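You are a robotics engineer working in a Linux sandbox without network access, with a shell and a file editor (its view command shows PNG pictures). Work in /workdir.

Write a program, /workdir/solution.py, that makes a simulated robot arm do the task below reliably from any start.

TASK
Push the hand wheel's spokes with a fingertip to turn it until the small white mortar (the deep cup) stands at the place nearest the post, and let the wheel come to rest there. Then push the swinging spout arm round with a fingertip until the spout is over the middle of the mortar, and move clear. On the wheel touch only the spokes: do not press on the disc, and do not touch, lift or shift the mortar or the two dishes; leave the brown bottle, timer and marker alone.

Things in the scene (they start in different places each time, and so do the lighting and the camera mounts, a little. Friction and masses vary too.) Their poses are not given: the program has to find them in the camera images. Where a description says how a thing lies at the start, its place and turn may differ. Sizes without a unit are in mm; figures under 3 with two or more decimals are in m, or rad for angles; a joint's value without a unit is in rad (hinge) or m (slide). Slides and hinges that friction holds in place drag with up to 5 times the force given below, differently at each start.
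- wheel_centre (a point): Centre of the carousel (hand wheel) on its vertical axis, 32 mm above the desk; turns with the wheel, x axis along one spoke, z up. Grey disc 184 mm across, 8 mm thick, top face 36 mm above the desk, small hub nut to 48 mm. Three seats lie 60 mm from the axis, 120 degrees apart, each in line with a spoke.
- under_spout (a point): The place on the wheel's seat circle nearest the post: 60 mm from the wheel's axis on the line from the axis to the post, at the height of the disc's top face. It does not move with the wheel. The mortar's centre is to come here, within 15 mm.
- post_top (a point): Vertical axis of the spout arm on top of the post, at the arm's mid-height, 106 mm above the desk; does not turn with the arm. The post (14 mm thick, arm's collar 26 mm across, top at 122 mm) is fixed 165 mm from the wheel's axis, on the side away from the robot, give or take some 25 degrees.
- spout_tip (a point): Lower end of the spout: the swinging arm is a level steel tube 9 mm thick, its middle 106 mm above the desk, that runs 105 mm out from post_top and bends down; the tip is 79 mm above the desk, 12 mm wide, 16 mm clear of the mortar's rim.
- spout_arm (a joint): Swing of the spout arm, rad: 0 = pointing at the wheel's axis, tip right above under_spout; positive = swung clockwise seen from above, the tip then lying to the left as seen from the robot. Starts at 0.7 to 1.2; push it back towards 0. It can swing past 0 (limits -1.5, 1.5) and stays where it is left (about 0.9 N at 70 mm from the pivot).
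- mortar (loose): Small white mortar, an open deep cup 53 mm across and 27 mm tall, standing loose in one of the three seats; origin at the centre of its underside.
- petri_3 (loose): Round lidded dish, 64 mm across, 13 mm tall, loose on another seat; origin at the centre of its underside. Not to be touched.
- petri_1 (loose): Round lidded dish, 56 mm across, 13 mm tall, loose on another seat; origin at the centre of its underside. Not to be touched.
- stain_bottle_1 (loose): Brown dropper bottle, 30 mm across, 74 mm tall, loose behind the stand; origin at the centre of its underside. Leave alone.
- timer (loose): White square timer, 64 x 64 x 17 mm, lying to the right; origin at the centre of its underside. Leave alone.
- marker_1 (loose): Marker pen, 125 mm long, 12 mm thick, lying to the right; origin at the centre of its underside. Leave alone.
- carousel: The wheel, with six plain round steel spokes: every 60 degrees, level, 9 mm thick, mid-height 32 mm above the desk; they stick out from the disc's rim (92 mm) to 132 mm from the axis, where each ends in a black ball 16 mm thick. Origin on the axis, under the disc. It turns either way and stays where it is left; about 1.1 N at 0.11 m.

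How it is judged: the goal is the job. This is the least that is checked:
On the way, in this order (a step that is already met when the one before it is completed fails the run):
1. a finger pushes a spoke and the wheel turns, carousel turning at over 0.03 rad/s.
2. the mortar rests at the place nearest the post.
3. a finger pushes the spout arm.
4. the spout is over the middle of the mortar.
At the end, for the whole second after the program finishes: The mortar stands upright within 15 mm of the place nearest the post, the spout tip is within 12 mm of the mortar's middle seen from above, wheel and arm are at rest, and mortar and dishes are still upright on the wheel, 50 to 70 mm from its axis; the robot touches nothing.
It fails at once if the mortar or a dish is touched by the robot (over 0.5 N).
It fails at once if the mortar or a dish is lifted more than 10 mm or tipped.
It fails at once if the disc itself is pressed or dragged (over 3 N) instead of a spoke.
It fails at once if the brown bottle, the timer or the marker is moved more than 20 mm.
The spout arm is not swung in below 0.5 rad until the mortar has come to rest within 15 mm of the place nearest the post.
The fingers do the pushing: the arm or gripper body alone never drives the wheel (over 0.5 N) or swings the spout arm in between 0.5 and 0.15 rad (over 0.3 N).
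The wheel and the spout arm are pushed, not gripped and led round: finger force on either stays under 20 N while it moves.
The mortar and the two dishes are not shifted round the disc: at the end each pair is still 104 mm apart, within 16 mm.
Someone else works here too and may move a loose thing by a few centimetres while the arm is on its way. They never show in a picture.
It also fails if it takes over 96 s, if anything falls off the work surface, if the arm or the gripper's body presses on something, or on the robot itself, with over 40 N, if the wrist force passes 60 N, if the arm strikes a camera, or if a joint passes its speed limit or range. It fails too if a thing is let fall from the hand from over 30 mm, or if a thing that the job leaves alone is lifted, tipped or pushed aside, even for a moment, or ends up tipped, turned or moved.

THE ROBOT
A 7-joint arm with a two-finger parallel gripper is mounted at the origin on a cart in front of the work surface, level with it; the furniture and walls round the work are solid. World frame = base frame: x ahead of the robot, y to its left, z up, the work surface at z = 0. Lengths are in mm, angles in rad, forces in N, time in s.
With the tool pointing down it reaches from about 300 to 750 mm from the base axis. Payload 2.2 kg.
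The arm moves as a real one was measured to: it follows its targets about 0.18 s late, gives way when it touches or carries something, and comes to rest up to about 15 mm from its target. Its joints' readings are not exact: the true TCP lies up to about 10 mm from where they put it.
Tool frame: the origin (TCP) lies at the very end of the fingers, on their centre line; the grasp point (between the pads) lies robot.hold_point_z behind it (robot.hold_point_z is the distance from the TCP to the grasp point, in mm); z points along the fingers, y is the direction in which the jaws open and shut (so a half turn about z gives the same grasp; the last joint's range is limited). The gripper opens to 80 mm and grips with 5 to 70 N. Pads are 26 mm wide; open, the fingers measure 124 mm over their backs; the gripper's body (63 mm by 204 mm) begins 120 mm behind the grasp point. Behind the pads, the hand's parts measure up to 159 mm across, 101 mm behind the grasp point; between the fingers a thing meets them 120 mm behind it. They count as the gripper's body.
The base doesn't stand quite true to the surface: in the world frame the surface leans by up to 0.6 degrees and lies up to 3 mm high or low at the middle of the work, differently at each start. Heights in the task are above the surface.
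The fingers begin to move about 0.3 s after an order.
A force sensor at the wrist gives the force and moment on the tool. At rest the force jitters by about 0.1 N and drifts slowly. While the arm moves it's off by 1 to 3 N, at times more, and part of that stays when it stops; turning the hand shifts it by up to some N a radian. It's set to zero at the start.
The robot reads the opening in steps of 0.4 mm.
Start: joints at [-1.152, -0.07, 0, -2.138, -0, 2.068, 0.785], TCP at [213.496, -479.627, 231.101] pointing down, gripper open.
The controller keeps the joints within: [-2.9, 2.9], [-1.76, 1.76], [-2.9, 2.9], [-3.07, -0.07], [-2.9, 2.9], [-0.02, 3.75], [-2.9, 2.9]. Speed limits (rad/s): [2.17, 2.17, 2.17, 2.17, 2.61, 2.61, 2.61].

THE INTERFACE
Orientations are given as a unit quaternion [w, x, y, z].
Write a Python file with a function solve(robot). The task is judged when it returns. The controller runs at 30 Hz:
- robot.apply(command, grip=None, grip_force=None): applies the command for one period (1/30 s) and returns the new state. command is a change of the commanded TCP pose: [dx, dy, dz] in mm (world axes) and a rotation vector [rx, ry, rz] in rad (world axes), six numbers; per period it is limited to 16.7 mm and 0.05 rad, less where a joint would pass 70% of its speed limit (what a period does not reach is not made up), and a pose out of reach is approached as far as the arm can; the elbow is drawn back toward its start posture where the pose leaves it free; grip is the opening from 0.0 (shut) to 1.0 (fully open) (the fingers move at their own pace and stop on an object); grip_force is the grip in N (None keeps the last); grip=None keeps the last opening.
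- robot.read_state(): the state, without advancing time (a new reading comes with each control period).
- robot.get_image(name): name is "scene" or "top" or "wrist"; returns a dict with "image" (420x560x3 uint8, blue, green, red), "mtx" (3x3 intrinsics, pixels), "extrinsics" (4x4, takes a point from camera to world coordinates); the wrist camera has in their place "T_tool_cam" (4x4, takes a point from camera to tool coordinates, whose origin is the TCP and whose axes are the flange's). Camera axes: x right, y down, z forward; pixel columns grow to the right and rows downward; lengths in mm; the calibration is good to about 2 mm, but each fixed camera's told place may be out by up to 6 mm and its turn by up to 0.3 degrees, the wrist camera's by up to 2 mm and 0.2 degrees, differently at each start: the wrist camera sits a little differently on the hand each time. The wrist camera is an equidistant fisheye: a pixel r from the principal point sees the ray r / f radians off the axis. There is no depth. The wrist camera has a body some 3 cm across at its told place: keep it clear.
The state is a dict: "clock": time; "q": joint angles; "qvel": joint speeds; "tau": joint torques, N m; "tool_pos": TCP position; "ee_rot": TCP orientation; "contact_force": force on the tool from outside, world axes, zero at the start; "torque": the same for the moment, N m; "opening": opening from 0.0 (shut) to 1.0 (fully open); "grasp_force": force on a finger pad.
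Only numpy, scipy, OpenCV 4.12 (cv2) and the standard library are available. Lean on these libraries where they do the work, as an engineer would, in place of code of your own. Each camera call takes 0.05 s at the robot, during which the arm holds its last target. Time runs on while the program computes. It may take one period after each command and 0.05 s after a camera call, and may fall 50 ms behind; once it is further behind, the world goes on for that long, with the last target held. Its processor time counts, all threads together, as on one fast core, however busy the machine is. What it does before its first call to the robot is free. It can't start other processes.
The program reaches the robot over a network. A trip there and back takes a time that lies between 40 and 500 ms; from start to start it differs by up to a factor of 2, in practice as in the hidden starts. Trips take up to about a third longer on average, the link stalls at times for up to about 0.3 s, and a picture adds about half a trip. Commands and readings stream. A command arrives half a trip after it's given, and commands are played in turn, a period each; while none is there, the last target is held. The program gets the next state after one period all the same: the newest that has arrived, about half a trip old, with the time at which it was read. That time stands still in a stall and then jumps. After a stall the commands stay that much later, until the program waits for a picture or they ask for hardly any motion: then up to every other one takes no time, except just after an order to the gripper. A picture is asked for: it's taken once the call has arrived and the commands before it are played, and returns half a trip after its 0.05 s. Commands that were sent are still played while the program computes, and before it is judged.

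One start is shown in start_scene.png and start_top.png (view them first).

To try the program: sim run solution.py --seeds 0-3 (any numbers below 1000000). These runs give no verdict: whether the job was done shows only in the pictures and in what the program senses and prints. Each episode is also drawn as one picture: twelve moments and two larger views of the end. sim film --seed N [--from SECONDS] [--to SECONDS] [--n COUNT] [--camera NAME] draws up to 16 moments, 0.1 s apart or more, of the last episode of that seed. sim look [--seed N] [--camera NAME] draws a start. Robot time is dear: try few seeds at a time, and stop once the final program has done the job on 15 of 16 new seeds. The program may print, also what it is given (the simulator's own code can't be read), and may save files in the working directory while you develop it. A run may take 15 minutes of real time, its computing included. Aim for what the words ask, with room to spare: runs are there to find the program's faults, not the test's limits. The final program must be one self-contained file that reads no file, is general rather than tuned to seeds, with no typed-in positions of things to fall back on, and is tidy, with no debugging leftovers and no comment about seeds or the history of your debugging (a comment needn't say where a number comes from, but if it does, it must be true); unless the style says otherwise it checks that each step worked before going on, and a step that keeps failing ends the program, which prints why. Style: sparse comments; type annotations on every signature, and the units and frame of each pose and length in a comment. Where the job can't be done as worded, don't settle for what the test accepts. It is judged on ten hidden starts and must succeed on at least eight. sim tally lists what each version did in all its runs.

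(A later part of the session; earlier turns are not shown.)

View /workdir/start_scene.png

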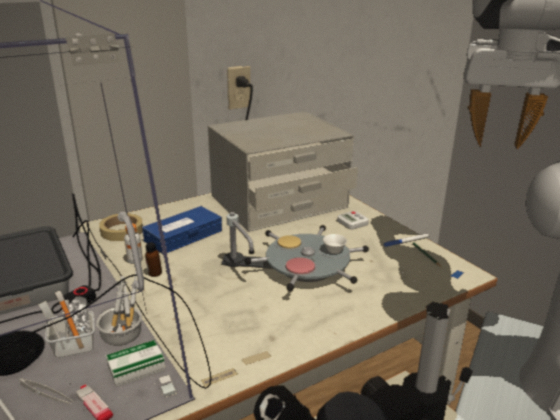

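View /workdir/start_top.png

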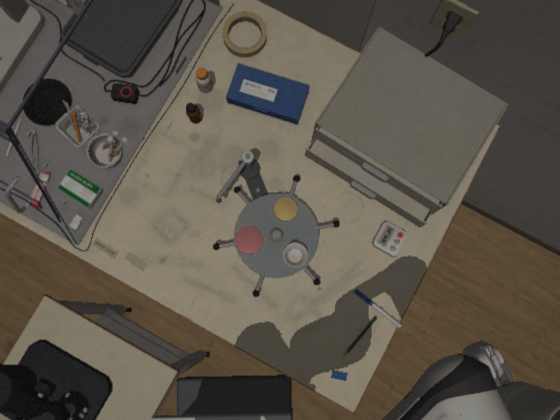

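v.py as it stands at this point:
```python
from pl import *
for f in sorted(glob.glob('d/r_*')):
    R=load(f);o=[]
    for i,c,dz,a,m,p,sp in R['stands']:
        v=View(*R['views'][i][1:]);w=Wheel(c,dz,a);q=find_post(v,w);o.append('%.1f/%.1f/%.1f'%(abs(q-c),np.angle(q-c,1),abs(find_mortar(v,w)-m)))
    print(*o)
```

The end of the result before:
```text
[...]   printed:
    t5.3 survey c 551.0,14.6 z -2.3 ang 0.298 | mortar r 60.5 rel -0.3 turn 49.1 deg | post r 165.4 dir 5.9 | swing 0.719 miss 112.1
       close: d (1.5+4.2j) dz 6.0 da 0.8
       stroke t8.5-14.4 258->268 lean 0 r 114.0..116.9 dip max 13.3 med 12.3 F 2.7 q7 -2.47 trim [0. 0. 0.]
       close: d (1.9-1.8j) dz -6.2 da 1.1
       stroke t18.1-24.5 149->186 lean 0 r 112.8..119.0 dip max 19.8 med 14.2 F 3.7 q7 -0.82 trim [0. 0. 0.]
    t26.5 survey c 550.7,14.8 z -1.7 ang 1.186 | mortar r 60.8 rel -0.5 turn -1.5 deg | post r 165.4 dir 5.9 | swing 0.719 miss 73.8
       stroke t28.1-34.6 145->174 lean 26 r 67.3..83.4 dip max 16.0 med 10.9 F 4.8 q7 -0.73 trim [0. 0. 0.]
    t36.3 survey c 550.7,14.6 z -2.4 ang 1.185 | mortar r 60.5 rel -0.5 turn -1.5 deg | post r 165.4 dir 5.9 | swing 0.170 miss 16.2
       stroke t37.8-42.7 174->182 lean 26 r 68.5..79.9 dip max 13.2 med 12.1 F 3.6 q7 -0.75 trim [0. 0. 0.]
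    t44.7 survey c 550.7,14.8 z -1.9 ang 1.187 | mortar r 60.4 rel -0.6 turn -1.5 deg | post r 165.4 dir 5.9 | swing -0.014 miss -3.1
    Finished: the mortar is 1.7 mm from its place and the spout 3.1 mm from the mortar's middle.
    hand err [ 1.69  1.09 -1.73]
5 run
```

```bash
cd /workdir; sed -n '1,50p;290,560p' solution.py; awk 'length>120{print FILENAME": "FNR}' solution.py; python3 -m pyflakes solution.py; sim tally
```

```bash
cd /workdir; sim film --seed 102 --from 9 --to 42 --n 16 --camera scene
```

```text
"""Turn the hand wheel until the mortar is at the post, then swing the spout over the mortar.

Lengths are in mm, angles in rad, forces in N and times in s, in the world (base) frame unless noted.
A point or direction seen from above is a complex number x + iy; angles run anticlockwise from +x.
"""
from collections import deque
from dataclasses import dataclass, replace
from typing import Any, Callable

import cv2
import numpy as np
from scipy import ndimage, optimize, signal
from scipy.spatial.transform import Rotation

cv2.setNumThreads(1)

# Sizes of the things as they show in the pictures, mm: radii from the part's own axis, heights (_Z) above the desk.
SPOKE_Z, TUBE_RADIUS = 32.0, 4.5
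BALL_CIRCLE, BALL_RADIUS = 133.7, 7.5
SEAT_CIRCLE, DISH_Z = 60.0, 49.0
MORTAR_RADIUS, MORTAR_Z, MORTAR_FLOOR_RADIUS, MORTAR_FLOOR_Z = 26.5, 63.0, 14.5, 42.0
POST_DISTANCE, FOOT_HALF_WIDTH, FOOT_Z, COLLAR_RADIUS, COLLAR_Z = 165.0, 17.5, 6.0, 12.5, 119.0
SPOUT_LENGTH, SPOUT_Z, NOZZLE_RADIUS, NOZZLE_Z = 105.0, 106.0, 5.7, 81.0
SPOKES = np.arange(6) * np.pi / 3

# The shut fingers form a chisel: half widths at the TCP in tool x and y (mm), and the growth of the latter per mm.
FINGER_HALF_X, FINGER_HALF_Y, FINGER_TAPER = 13.0, 2.5, 0.42

# Pushing; lengths in mm.
SPOKE_PUSH_RADIUS, SPOUT_PUSH_RADIUS = 115.0, 72.0  # from the wheel's axis, from the post
DIP = 12.0  # depth of the TCP below a tube's middle
LEAD_IN = 17.0  # gap between finger and tube on the way down and up
HOVER = 72.0  # how far the hand is raised before and after a push
SURVEY_Z = 290.0  # TCP height for looking at the whole stand
SECTOR = np.radians([-38.0, 86.0])  # where spokes are pushed, about the direction from wheel to robot
SURVEY_YAW, SPOUT_YAW = np.radians([75.0, 60.0])  # direction of tool x; the hand's long side runs past the enclosure
STOP_SHORT = 0.2  # rad, left for the second push on the spout arm
MORTAR_TOLERANCE, SPOUT_TOLERANCE = 5.0, 4.0  # along the circles they move on

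RATE = 30.0  # Hz
TRAVEL_SPEED, PUSH_SPEED, TURN_SPEED = 260.0, 45.0, 0.9  # mean speeds: mm/s, mm/s, rad/s
DESCENT_FORCE, PUSH_FORCE = 8.0, 15.0  # N; more than this ends a stroke
ATTEMPTS = 4
LAST_PUSH_TIME = 82.0  # s


class Failure(Exception):
    """A step did not work; the message says why."""


def hand_pose(tcp: complex, z: float, yaw: float, lean: float = 0.0) -> np.ndarray:
    """TCP (world, mm), direction of tool x, and how far the hand leans back from that direction."""
    return np.array([tcp.real, tcp.imag, z, yaw, lean])


def orientation(pose: np.ndarray) -> Rotation:
    return Rotation.from_euler("ZYX", [pose[3], -pose[4], np.pi])


class Arm:
    """Streams hand poses (see hand_pose) with the fingers shut, and trims out the arm's sag."""

    def __init__(self, robot: Any) -> None:
        self.robot = robot
        self.state = robot.read_state()
        self.sent_pos = np.array(self.state["tool_pos"])  # world, mm
        self.sent_rot = Rotation.from_quat(self.state["ee_rot"], scalar_first=True)
        self.pose = np.array([*self.sent_pos, self.sent_rot.as_euler("ZYX")[0], 0.0])
        self.trim = np.zeros(3)  # added to the TCP's target; world, mm
        self.hand_error = np.zeros(3)  # world axes, rad

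    def step(self, pose: np.ndarray) -> None:
        pos, rot = pose[:3] + self.trim, orientation(pose)
        command = np.append(pos - self.sent_pos, (rot * self.sent_rot.inv()).as_rotvec())
        self.state = self.robot.apply(command, grip=0.0, grip_force=20.0)
        self.pose, self.sent_pos, self.sent_rot = pose, pos, rot

    def follow(self, path: Callable[[float], np.ndarray], speed: float, force_limit: float = np.inf) -> None:
        """Run along poses path(0..1) at a mean speed (mm/s); stop if the force changes by force_limit (N).

        Slow moves are trimmed towards the nearest point of the path, which the readings' delay does not upset.
        """
        poses = np.array([path(share) for share in np.linspace(0, 1, 200)])
        length = np.linalg.norm(np.diff(poses[:, :3], axis=0), axis=1).sum()
        duration = max(length / speed, np.ptp(poses[:, 3:], axis=0).max() / TURN_SPEED, 0.45)
        count = int(duration * RATE)
        pace = np.minimum(np.minimum(np.arange(1, count + 1), np.arange(count, 0, -1)), 0.5 * RATE)
        unloaded = self.state["contact_force"]
        for share in np.cumsum(pace) / pace.sum():
            self.step(path(share))
            if np.linalg.norm(self.state["contact_force"] - unloaded) > force_limit:
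                raise Failure("the finger met more resistance than it should")
            misses = poses[:, :3] - self.state["tool_pos"]
            nearest = np.linalg.norm(misses, axis=1).argmin()
            if speed <= PUSH_SPEED and nearest > 0:
                self.trim += np.clip(misses[nearest], -5, 5) / RATE

    def move(self, goal: np.ndarray, speed: float = TRAVEL_SPEED, force_limit: float = np.inf) -> None:
        start = self.pose
        self.follow(lambda share: start + share * (goal - start), speed, force_limit)

    def rest(self) -> None:
        """Hold the pose until fresh readings show the arm standing still."""
        recent = deque(maxlen=6)
        for count in range(int(2.5 * RATE)):
            self.step(self.pose)
            if not recent or self.state["clock"] > recent[-1][0]:
                recent.append((self.state["clock"], self.state["tool_pos"]))
            if count > 0.6 * RATE and len(recent) == recent.maxlen and np.linalg.norm(recent[-1][1] - recent[0][1]) < 0.4:
                return

    def settle(self, tolerance: float) -> None:
        """Bring the TCP to rest within tolerance (mm) of its target, as far as three trims can."""
        for _ in range(3):
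            self.rest()
            miss = self.pose[:3] - self.state["tool_pos"]
            if np.linalg.norm(miss) < tolerance:
                return
            for _ in range(8):
                self.trim += miss * min(1.0, 15.0 / np.linalg.norm(miss)) / 8
                self.step(self.pose)
        self.rest()

    def drop_trim(self) -> None:
        """Count the trim as part of the present pose, so that the next move takes it out smoothly."""
        self.pose = self.pose + np.append(self.trim, [0.0, 0.0])
        self.trim = np.zeros(3)

    def look(self) -> View:
        shot = self.robot.get_image("wrist")
        self.state = self.robot.read_state()
        tool = np.eye(4)
        tool[:3, :3] = Rotation.from_quat(self.state["ee_rot"], scalar_first=True).as_matrix()
        tool[:3, 3] = self.state["tool_pos"]
        return View(shot["image"], shot["mtx"], tool @ shot["T_tool_cam"], tool[:3, 3]).turned(self.hand_error)


@dataclass
class Stroke:
    """One push on a level tube that swings about a vertical axis."""

    pivot: complex  # world, mm
    z: float  # world height of the tube's middle, mm
    radius: float  # where along the tube it is pushed, mm
    start: float  # the tube's direction before the push
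    end: float  # and after it
    yaw: float | None = None  # None: the hand turns with the tube and meets it with its flat side
    lean: float = 0.0

    def pose(self, angle: float, gap: float = 0.0, lift: float = 0.0) -> np.ndarray:
        """Hand pose behind the tube at this angle, gap (mm) short of touching and raised by lift (mm)."""
        yaw = angle - np.pi / 2 if self.yaw is None else self.yaw
        forward = 1j * unit(angle) * np.sign(self.end - self.start)
        in_hand = forward / unit(yaw)
        edge_height = DIP / np.cos(self.lean) - np.sign(in_hand.real) * FINGER_HALF_X * np.tan(self.lean)
        reach = (abs(in_hand.real) * FINGER_HALF_X / np.cos(self.lean)
                 + abs(in_hand.imag) * (FINGER_HALF_Y + FINGER_TAPER * edge_height) + TUBE_RADIUS / np.cos(self.lean))
        finger = self.pivot + self.radius * unit(angle) - (reach + gap) * forward
        return hand_pose(finger + DIP * np.tan(self.lean) * unit(yaw), self.z - DIP + lift, yaw, self.lean)

    def hover(self) -> np.ndarray:
        return self.pose(self.start, LEAD_IN, HOVER)

    def run(self, arm: Arm) -> None:
        """From the hover pose: down, round, back off and up again."""
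        first = self.start - np.sign(self.end - self.start) * LEAD_IN / self.radius
        clear = self.pose(self.end, LEAD_IN, 5.0)
        try:
            arm.move(self.pose(first), PUSH_SPEED, DESCENT_FORCE)
            arm.follow(lambda share: self.pose(first + share * (self.end - first)), PUSH_SPEED, PUSH_FORCE)
            arm.settle(2.0)
        except Failure:
            clear = np.append(arm.state["tool_pos"], arm.pose[3:])
            raise
        finally:
            arm.drop_trim()
            arm.move(clear, 1.5 * PUSH_SPEED)
            arm.move(np.array([*clear[:2], self.hover()[2], *clear[3:]]), 2.5 * PUSH_SPEED)


def go_to_survey(arm: Arm, centre: complex) -> None:
    """Hold the wrist camera high over the wheel at centre (world, mm), with post and spout in sight."""
    arm.move(hand_pose(centre + 25 * unit(np.angle(centre)) - 55 * unit(SURVEY_YAW), SURVEY_Z, SURVEY_YAW))
    arm.rest()


def survey(arm: Arm, centre: complex, before: Stand | None = None) -> Stand:
    """Measure the stand round the wheel at about centre (world, mm), shifting the view if that fails.

    The post is fixed, so its place beside the wheel is kept from the survey before, if there is one.
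    """
    for shift in (0, 25, -25j):
        go_to_survey(arm, centre + shift)
        view = arm.look()
        try:
            wheel = fit_wheel(view, search_wheel(view, centre, 40.0))
            wheel.angle = find_free_spoke(view, wheel)
            post = find_post(view, wheel) if before is None else before.post + wheel.centre - before.wheel.centre
            return Stand(wheel, find_mortar(view, wheel), post, find_spout(view, wheel, post))
        except Failure as failure:
            reason = failure
    raise reason


def locate(robot: Any, arm: Arm) -> complex:
    """Find the wheel's centre (world, mm) from above, go there and calibrate the hand's orientation."""
    shot = robot.get_image("top")
    top = View(shot["image"], shot["mtx"], shot["extrinsics"])
    origin, axis = top.pose[:3, 3], top.pose[:3, 2]
    middle = origin - axis * origin[2] / axis[2]
    wheel = search_wheel(top, complex(*middle[:2]), 330.0)
    true_angle = fit_wheel(top, wheel).angle
    go_to_survey(arm, wheel.centre)
    view = arm.look()
    arm.hand_error = hand_error(view, search_wheel(view, wheel.centre, 40.0), true_angle)
    return wheel.centre


def next_spoke_stroke(wheel: Wheel, turn: float) -> Stroke:
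    """As much of the turn as one seatless spoke can give within the sector that faces the robot."""
    low, high = np.angle(wheel.centre) + np.pi + SECTOR
    pitch = 2 * np.pi / 3
    start = low + (wheel.angle - low) % pitch if turn > 0 else high - (high - wheel.angle) % pitch
    end = start + turn
    if not low - 0.1 < end < high + 0.1:
        end = np.clip(end, low, high)
    return Stroke(wheel.centre, wheel.desk + SPOKE_Z, SPOKE_PUSH_RADIUS, start, end)


def turn_wheel(arm: Arm, stand: Stand) -> None:
    """Make the whole turn, taking a close look at the wheel before each stroke."""
    wheel, turn = stand.wheel, stand.wheel_turn()
    while abs(turn) > 1e-6:
        plan = next_spoke_stroke(wheel, turn)
        arm.move(plan.hover())
        arm.rest()
        try:
            seen = fit_wheel(arm.look(), wheel)
            if abs(seen.centre - wheel.centre) > 12 or abs(seen.desk - wheel.desk) > 9:
                raise Failure("the wheel is not seen where it was")
        except Failure:
            if wheel is not stand.wheel:
                raise
            seen = wheel  # nothing has been touched since the survey, so that still holds
        stroke = replace(plan, pivot=seen.centre, z=seen.desk + SPOKE_Z, start=plan.start + seen.angle - wheel.angle)
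        arm.move(stroke.hover())
        stroke.run(arm)
        wheel, turn = replace(seen, angle=plan.end), turn - (plan.end - plan.start)


def spout_stroke(stand: Stand, overshoot: float | None) -> Stroke:
    """A push that allows for the overshoot (rad) of the one before, or stops short if that is not known yet."""
    # The further left the post stands, the more the hand leans away from the enclosure there.
    lean = np.radians(np.interp(np.degrees(np.angle(stand.post)), [-8, 4], [8, 28]))
    start, turn = stand.spout - (overshoot or 0.0), stand.spout_turn()
    if overshoot is None:
        turn -= np.clip(turn / 2, -STOP_SHORT, STOP_SHORT)
    return Stroke(stand.post, stand.wheel.desk + SPOUT_Z, SPOUT_PUSH_RADIUS, start, start + turn, SPOUT_YAW, lean)


def check_may_push(arm: Arm, attempts: int, thing: str, miss: float) -> None:
    """End the program if a thing that is still off by miss (mm) has used up its attempts or the time."""
    if attempts >= ATTEMPTS or arm.state["clock"] > LAST_PUSH_TIME:
        raise Failure(f"{thing} is still {miss:.0f} mm off after {attempts} attempts and {arm.state['clock']:.0f} s")


def place_mortar(arm: Arm, stand: Stand) -> Stand:
    """Turn the wheel until the mortar is seen at the post."""
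    attempts = 0
    while (miss := abs(stand.wheel_turn()) * SEAT_CIRCLE) > MORTAR_TOLERANCE:
        check_may_push(arm, attempts, "the mortar", miss)
        attempts += 1
        try:
            turn_wheel(arm, stand)
        except Failure as failure:
            print(f"Turning the wheel: {failure}.")
        stand = survey(arm, stand.wheel.centre, stand)
    return stand


def place_spout(arm: Arm, stand: Stand) -> Stand:
    """Swing the arm until the spout is seen over the mortar."""
    attempts, overshoot = 0, None
    while (miss := abs(stand.spout_turn()) * SPOUT_LENGTH) > SPOUT_TOLERANCE:
        check_may_push(arm, attempts, "the spout", miss)
        attempts += 1
        stroke = spout_stroke(stand, overshoot)
        try:
            arm.move(stroke.hover())
            arm.rest()
            stroke.run(arm)
        except Failure as failure:
            print(f"Swinging the spout: {failure}.")
        stand = survey(arm, stand.wheel.centre, stand)
        if abs(wrap(stand.spout - stroke.end)) < 0.25:
            overshoot = wrap(stand.spout - stroke.end)
        if abs(stand.wheel_turn()) * SEAT_CIRCLE > 2 * MORTAR_TOLERANCE:
            stand = place_mortar(arm, stand)
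    return stand


def solve(robot: Any) -> None:
    arm = Arm(robot)
    try:
        stand = place_spout(arm, place_mortar(arm, survey(arm, locate(robot, arm))))
    except Failure as failure:
        print(f"Stopped: {failure}.")
        return
    place = stand.wheel.centre + SEAT_CIRCLE * unit(np.angle(stand.post - stand.wheel.centre))
    tip = stand.post + SPOUT_LENGTH * unit(stand.spout)
    print(f"Finished: the mortar is {abs(stand.mortar - place):.1f} mm from its place "
          f"and the spout {abs(tip - stand.mortar):.1f} mm from the mortar's middle.")
solution.py: 348
version 1, cap.py: 2 runs, on seeds 0-1; peak wrist force 0 N, highest fall 0 mm, largest shift of a thing to be left alone 0 mm
version 2, e1.py: 4 runs, on seeds 0,6,8,11; peak wrist force 2 N, highest fall 0 mm, largest shift of a thing to be left alone 0 mm
version 3, dev.py: 2 runs, on seeds 0,8; peak wrist force 7 N, highest fall 0 mm, largest shift of a thing to be left alone 0 mm
version 4, dev.py: 3 runs, on seeds 3,7,9; peak wrist force 4 N, highest fall 0 mm, largest shift of a thing to be left alone 0 mm
version 5, dev.py: 4 runs, on seeds 2,4,9,11; peak wrist force 4 N, highest fall 0 mm, largest shift of a thing to be left alone 0 mm
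version 6, dev.py: 6 runs, on seeds 8,18,20,23,25,32; peak wrist force 7 N, highest fall 0 mm, largest shift of a thing to be left alone 0 mm
version 7, dev.py: 5 runs, on seeds 20,100-103; peak wrist force 5 N, highest fall 0 mm, largest shift of a thing to be left alone 0 mm
The program as it stands hasn't run.
```

```text
picture: /workdir/pics/part_0_102.png
```

```bash
cd /workdir; python3 - <<'E'
s=open('/workdir/solution.py').read()
def rep(a,b):
    global s
    assert s.count(a)==1,a
    s=s.replace(a,b)
rep('''            if count > 0.6 * RATE and len(recent) == recent.maxlen and np.linalg.norm(recent[-1][1] - recent[0][1]) < 0.4:
''','''            still = len(recent) == recent.maxlen and np.linalg.norm(recent[-1][1] - recent[0][1]) < 0.4
            if still and count > 0.6 * RATE:
''')
rep("SECTOR = np.radians([-38.0, 86.0])  # where spokes are pushed, about","SECTOR = np.radians([-38.0, 86.0])  # rad; where spokes are pushed, about")
rep('''MORTAR_TOLERANCE, SPOUT_TOLERANCE = 5.0, 4.0  # along the circles they move on
''','''MORTAR_TOLERANCE, SPOUT_TOLERANCE = 5.0, 4.0  # aimed for, along the circles they move on
MORTAR_LIMIT, SPOUT_LIMIT = 15.0, 12.0  # allowed by the task, in any direction
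''')
a=s.index("def solve")
s=s[:a]+'''def check_result(stand: Stand) -> None:
    place = stand.wheel.centre + SEAT_CIRCLE * unit(np.angle(stand.post - stand.wheel.centre))  # world, mm
    mortar_miss = abs(stand.mortar - place)
    spout_miss = abs(stand.post + SPOUT_LENGTH * unit(stand.spout) - stand.mortar)
    result = f"the mortar is {mortar_miss:.1f} mm from its place and the spout {spout_miss:.1f} mm from its middle"
    if mortar_miss > MORTAR_LIMIT or spout_miss > SPOUT_LIMIT:
        raise Failure(f"{result}, which turning cannot mend")
    print(f"Done: {result}.")


def solve(robot: Any) -> None:
    arm = Arm(robot)
    try:
        stand = survey(arm, locate(robot, arm))
        stand = place_mortar(arm, stand)
        stand = place_spout(arm, stand)
        check_result(stand)
    except Failure as failure:
        print(f"Stopped: {failure}.")
'''
open('/workdir/solution.py','w').write(s)
E
sim run solution.py --seeds 200-207
```

View /workdir/pics/part_0_102.png

```text
seed 200: ran (60.08 s, 0.22 s of it while the program computed)
  peaks (forces smoothed over 0.04 s; joint_speed as a share of its limit): {'wrist_N': 7.6, 'joint_speed': 0.62}
  printed:
    Done: the mortar is 1.3 mm from its place and the spout 3.6 mm from its middle.
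seed 201: ran (62.05 s, 0.28 s of it while the program computed)
  peaks (forces smoothed over 0.04 s; joint_speed as a share of its limit): {'wrist_N': 4.69, 'joint_speed': 0.58}
  printed:
    Done: the mortar is 0.6 mm from its place and the spout 0.7 mm from its middle.
seed 202: ran (48.88 s, 0.31 s of it while the program computed)
  peaks (forces smoothed over 0.04 s; joint_speed as a share of its limit): {'wrist_N': 2.46, 'joint_speed': 0.53}
  printed:
    Done: the mortar is 2.2 mm from its place and the spout 0.9 mm from its middle.
seed 203: ran (40.48 s, 0.24 s of it while the program computed)
  peaks (forces smoothed over 0.04 s; joint_speed as a share of its limit): {'wrist_N': 5.45, 'joint_speed': 0.62}
  printed:
    Done: the mortar is 0.6 mm from its place and the spout 1.3 mm from its middle.
seed 204: ran (49.71 s, 0.36 s of it while the program computed)
  peaks (forces smoothed over 0.04 s; joint_speed as a share of its limit): {'wrist_N': 5.91, 'joint_speed': 0.61}
  printed:
    Done: the mortar is 0.3 mm from its place and the spout 1.1 mm from its middle.
seed 205: ran (50.18 s, 0.32 s of it while the program computed)
  peaks (forces smoothed over 0.04 s; joint_speed as a share of its limit): {'wrist_N': 3.96, 'joint_speed': 0.62}
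  printed:
    Done: the mortar is 1.3 mm from its place and the spout 1.0 mm from its middle.
seed 206: ran (47.78 s, 0.07 s of it while the program computed)
  peaks (forces smoothed over 0.04 s; joint_speed as a share of its limit): {'wrist_N': 6.41, 'joint_speed': 0.58}
  printed:
    Done: the mortar is 1.0 mm from its place and the spout 1.0 mm from its middle.
seed 207: ran (45.35 s, 0.24 s of it while the program computed)
  peaks (forces smoothed over 0.04 s; joint_speed as a share of its limit): {'wrist_N': 2.4, 'joint_speed': 0.58}
  printed:
    Done: the mortar is 0.9 mm from its place and the spout 0.9 mm from its middle.
seed 200 drawn, picture: /workdir/pics/film_34_200.png
seed 201 drawn, picture: /workdir/pics/film_34_201.png
seed 202 drawn, picture: /workdir/pics/film_34_202.png
seed 203 drawn, picture: /workdir/pics/film_34_203.png
seed 204 drawn, picture: /workdir/pics/film_34_204.png
seed 205 drawn, picture: /workdir/pics/film_34_205.png
seed 206 drawn, picture: /workdir/pics/film_34_206.png
seed 207 drawn, picture: /workdir/pics/film_34_207.png
8 run
```

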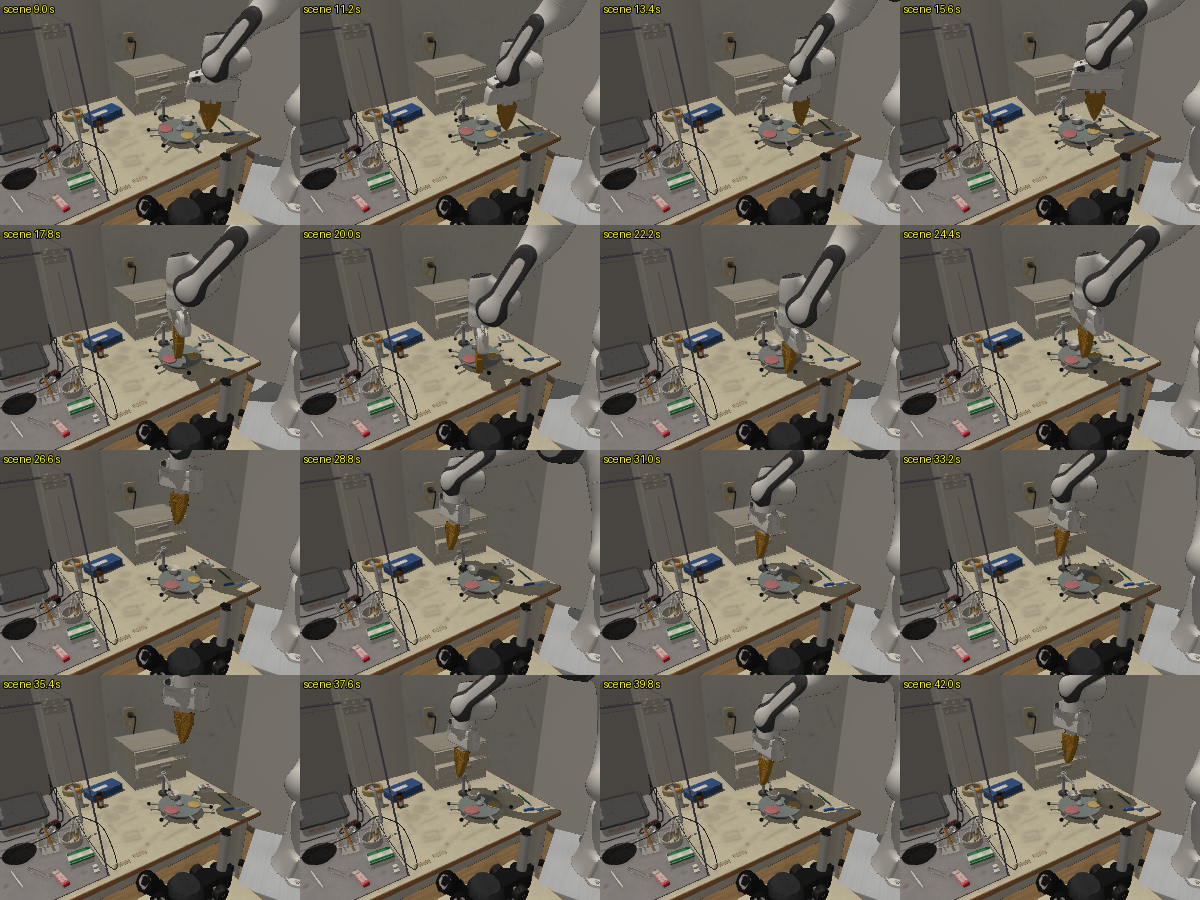

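```bash
cd /workdir; sim run solution.py --seeds 208-215 | grep -v drawn; sim tally | tail -2; cat > v.py <<'E'
import cv2,glob,numpy as np
ims=[]
for s in range(200,216):
    im=cv2.imread(glob.glob('pics/film_*_%d.png'%s)[-1])[675:][40:270,190:490];im=cv2.resize(im,None,fx=1.5,fy=1.5,interpolation=cv2.INTER_CUBIC)
    cv2.putText(im,str(s),(5,20),0,.7,(0,0,255),2);ims.append(im)
cv2.imwrite('a.png',np.vstack([np.hstack(ims[i:i+4]) for i in range(0,16,4)]))
E
python3 v.py
```

View /workdir/a.png

```text
seed 208: ran (39.57 s, 0.25 s of it while the program computed)
  peaks (forces smoothed over 0.04 s; joint_speed as a share of its limit): {'wrist_N': 2.56, 'joint_speed': 0.58}
  printed:
    Done: the mortar is 1.1 mm from its place and the spout 1.9 mm from its middle.
seed 209: ran (39.32 s, 0.29 s of it while the program computed)
  peaks (forces smoothed over 0.04 s; joint_speed as a share of its limit): {'wrist_N': 2.67, 'joint_speed': 0.59}
  printed:
    Done: the mortar is 2.6 mm from its place and the spout 0.8 mm from its middle.
seed 210: ran (49.51 s, 0.18 s of it while the program computed)
  peaks (forces smoothed over 0.04 s; joint_speed as a share of its limit): {'wrist_N': 4.17, 'joint_speed': 0.62}
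  printed:
    Done: the mortar is 1.2 mm from its place and the spout 3.1 mm from its middle.
seed 211: ran (60.62 s, 0.24 s of it while the program computed)
  peaks (forces smoothed over 0.04 s; joint_speed as a share of its limit): {'wrist_N': 2.69, 'joint_speed': 0.53}
  printed:
    Done: the mortar is 1.4 mm from its place and the spout 2.4 mm from its middle.
seed 212: ran (41.05 s, 0.25 s of it while the program computed)
  peaks (forces smoothed over 0.04 s; joint_speed as a share of its limit): {'wrist_N': 5.18, 'joint_speed': 0.58}
  printed:
    Done: the mortar is 0.9 mm from its place and the spout 2.3 mm from its middle.
seed 213: ran (59.98 s, 0.28 s of it while the program computed)
  peaks (forces smoothed over 0.04 s; joint_speed as a share of its limit): {'wrist_N': 7.49, 'joint_speed': 0.58}
  printed:
    Done: the mortar is 1.1 mm from its place and the spout 0.9 mm from its middle.
seed 214: ran (51.04 s, 0.3 s of it while the program computed)
  peaks (forces smoothed over 0.04 s; joint_speed as a share of its limit): {'wrist_N': 2.81, 'joint_speed': 0.62}
  printed:
    Done: the mortar is 1.7 mm from its place and the spout 1.0 mm from its middle.
seed 215: ran (58.5 s, 0.14 s of it while the program computed)
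  peaks (forces smoothed over 0.04 s; joint_speed as a share of its limit): {'wrist_N': 4.47, 'joint_speed': 0.59}
  printed:
    Done: the mortar is 2.3 mm from its place and the spout 2.2 mm from its middle.
8 run
version 7, dev.py: 5 runs, on seeds 20,100-103; peak wrist force 5 N, highest fall 0 mm, largest shift of a thing to be left alone 0 mm
version 8, solution.py as it stands: 16 runs, on seeds 200-215; peak wrist force 8 N, highest fall 0 mm, largest shift of a thing to be left alone 0 mm
```

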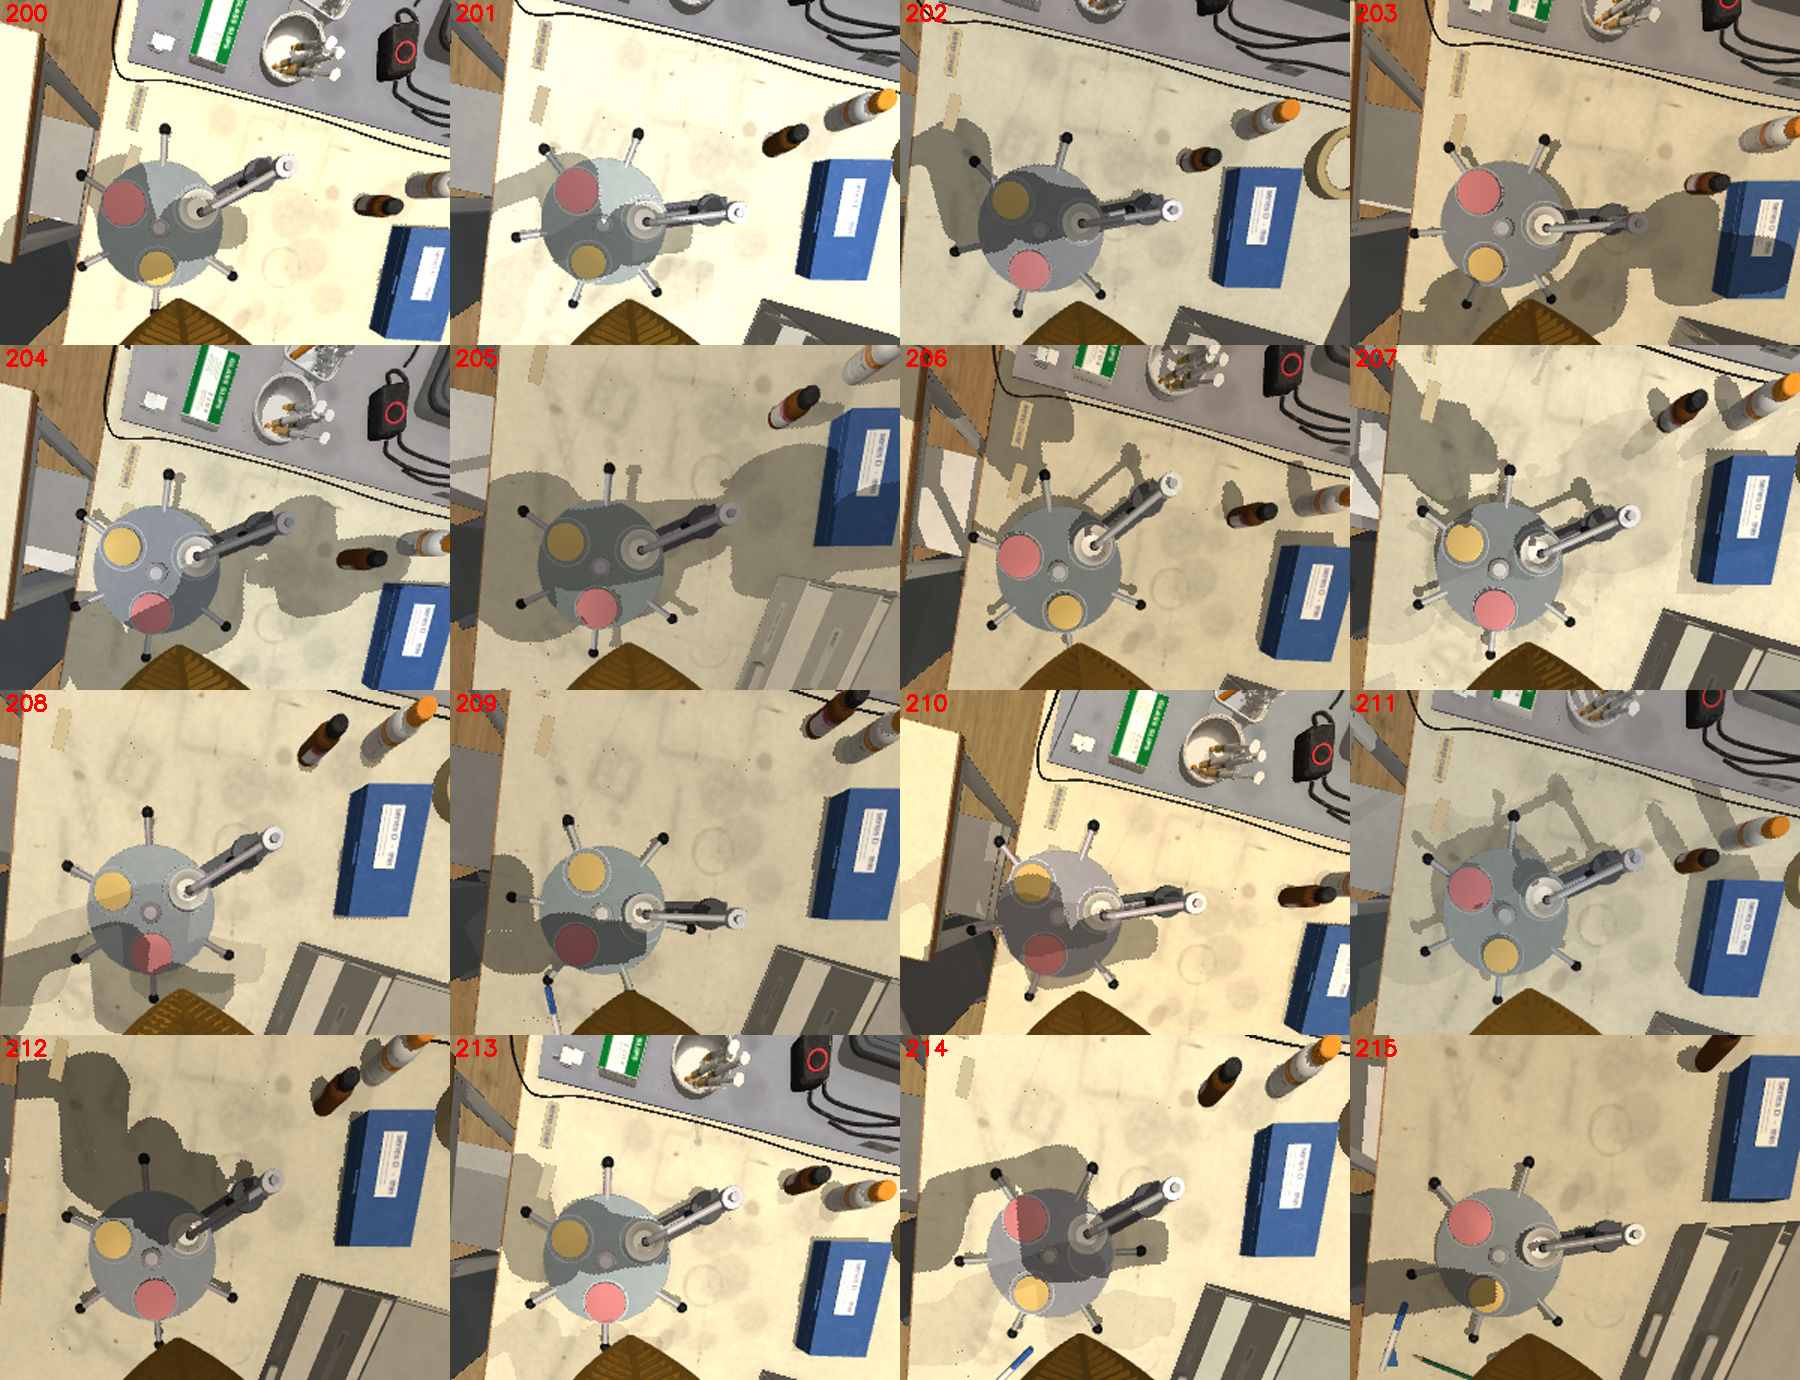

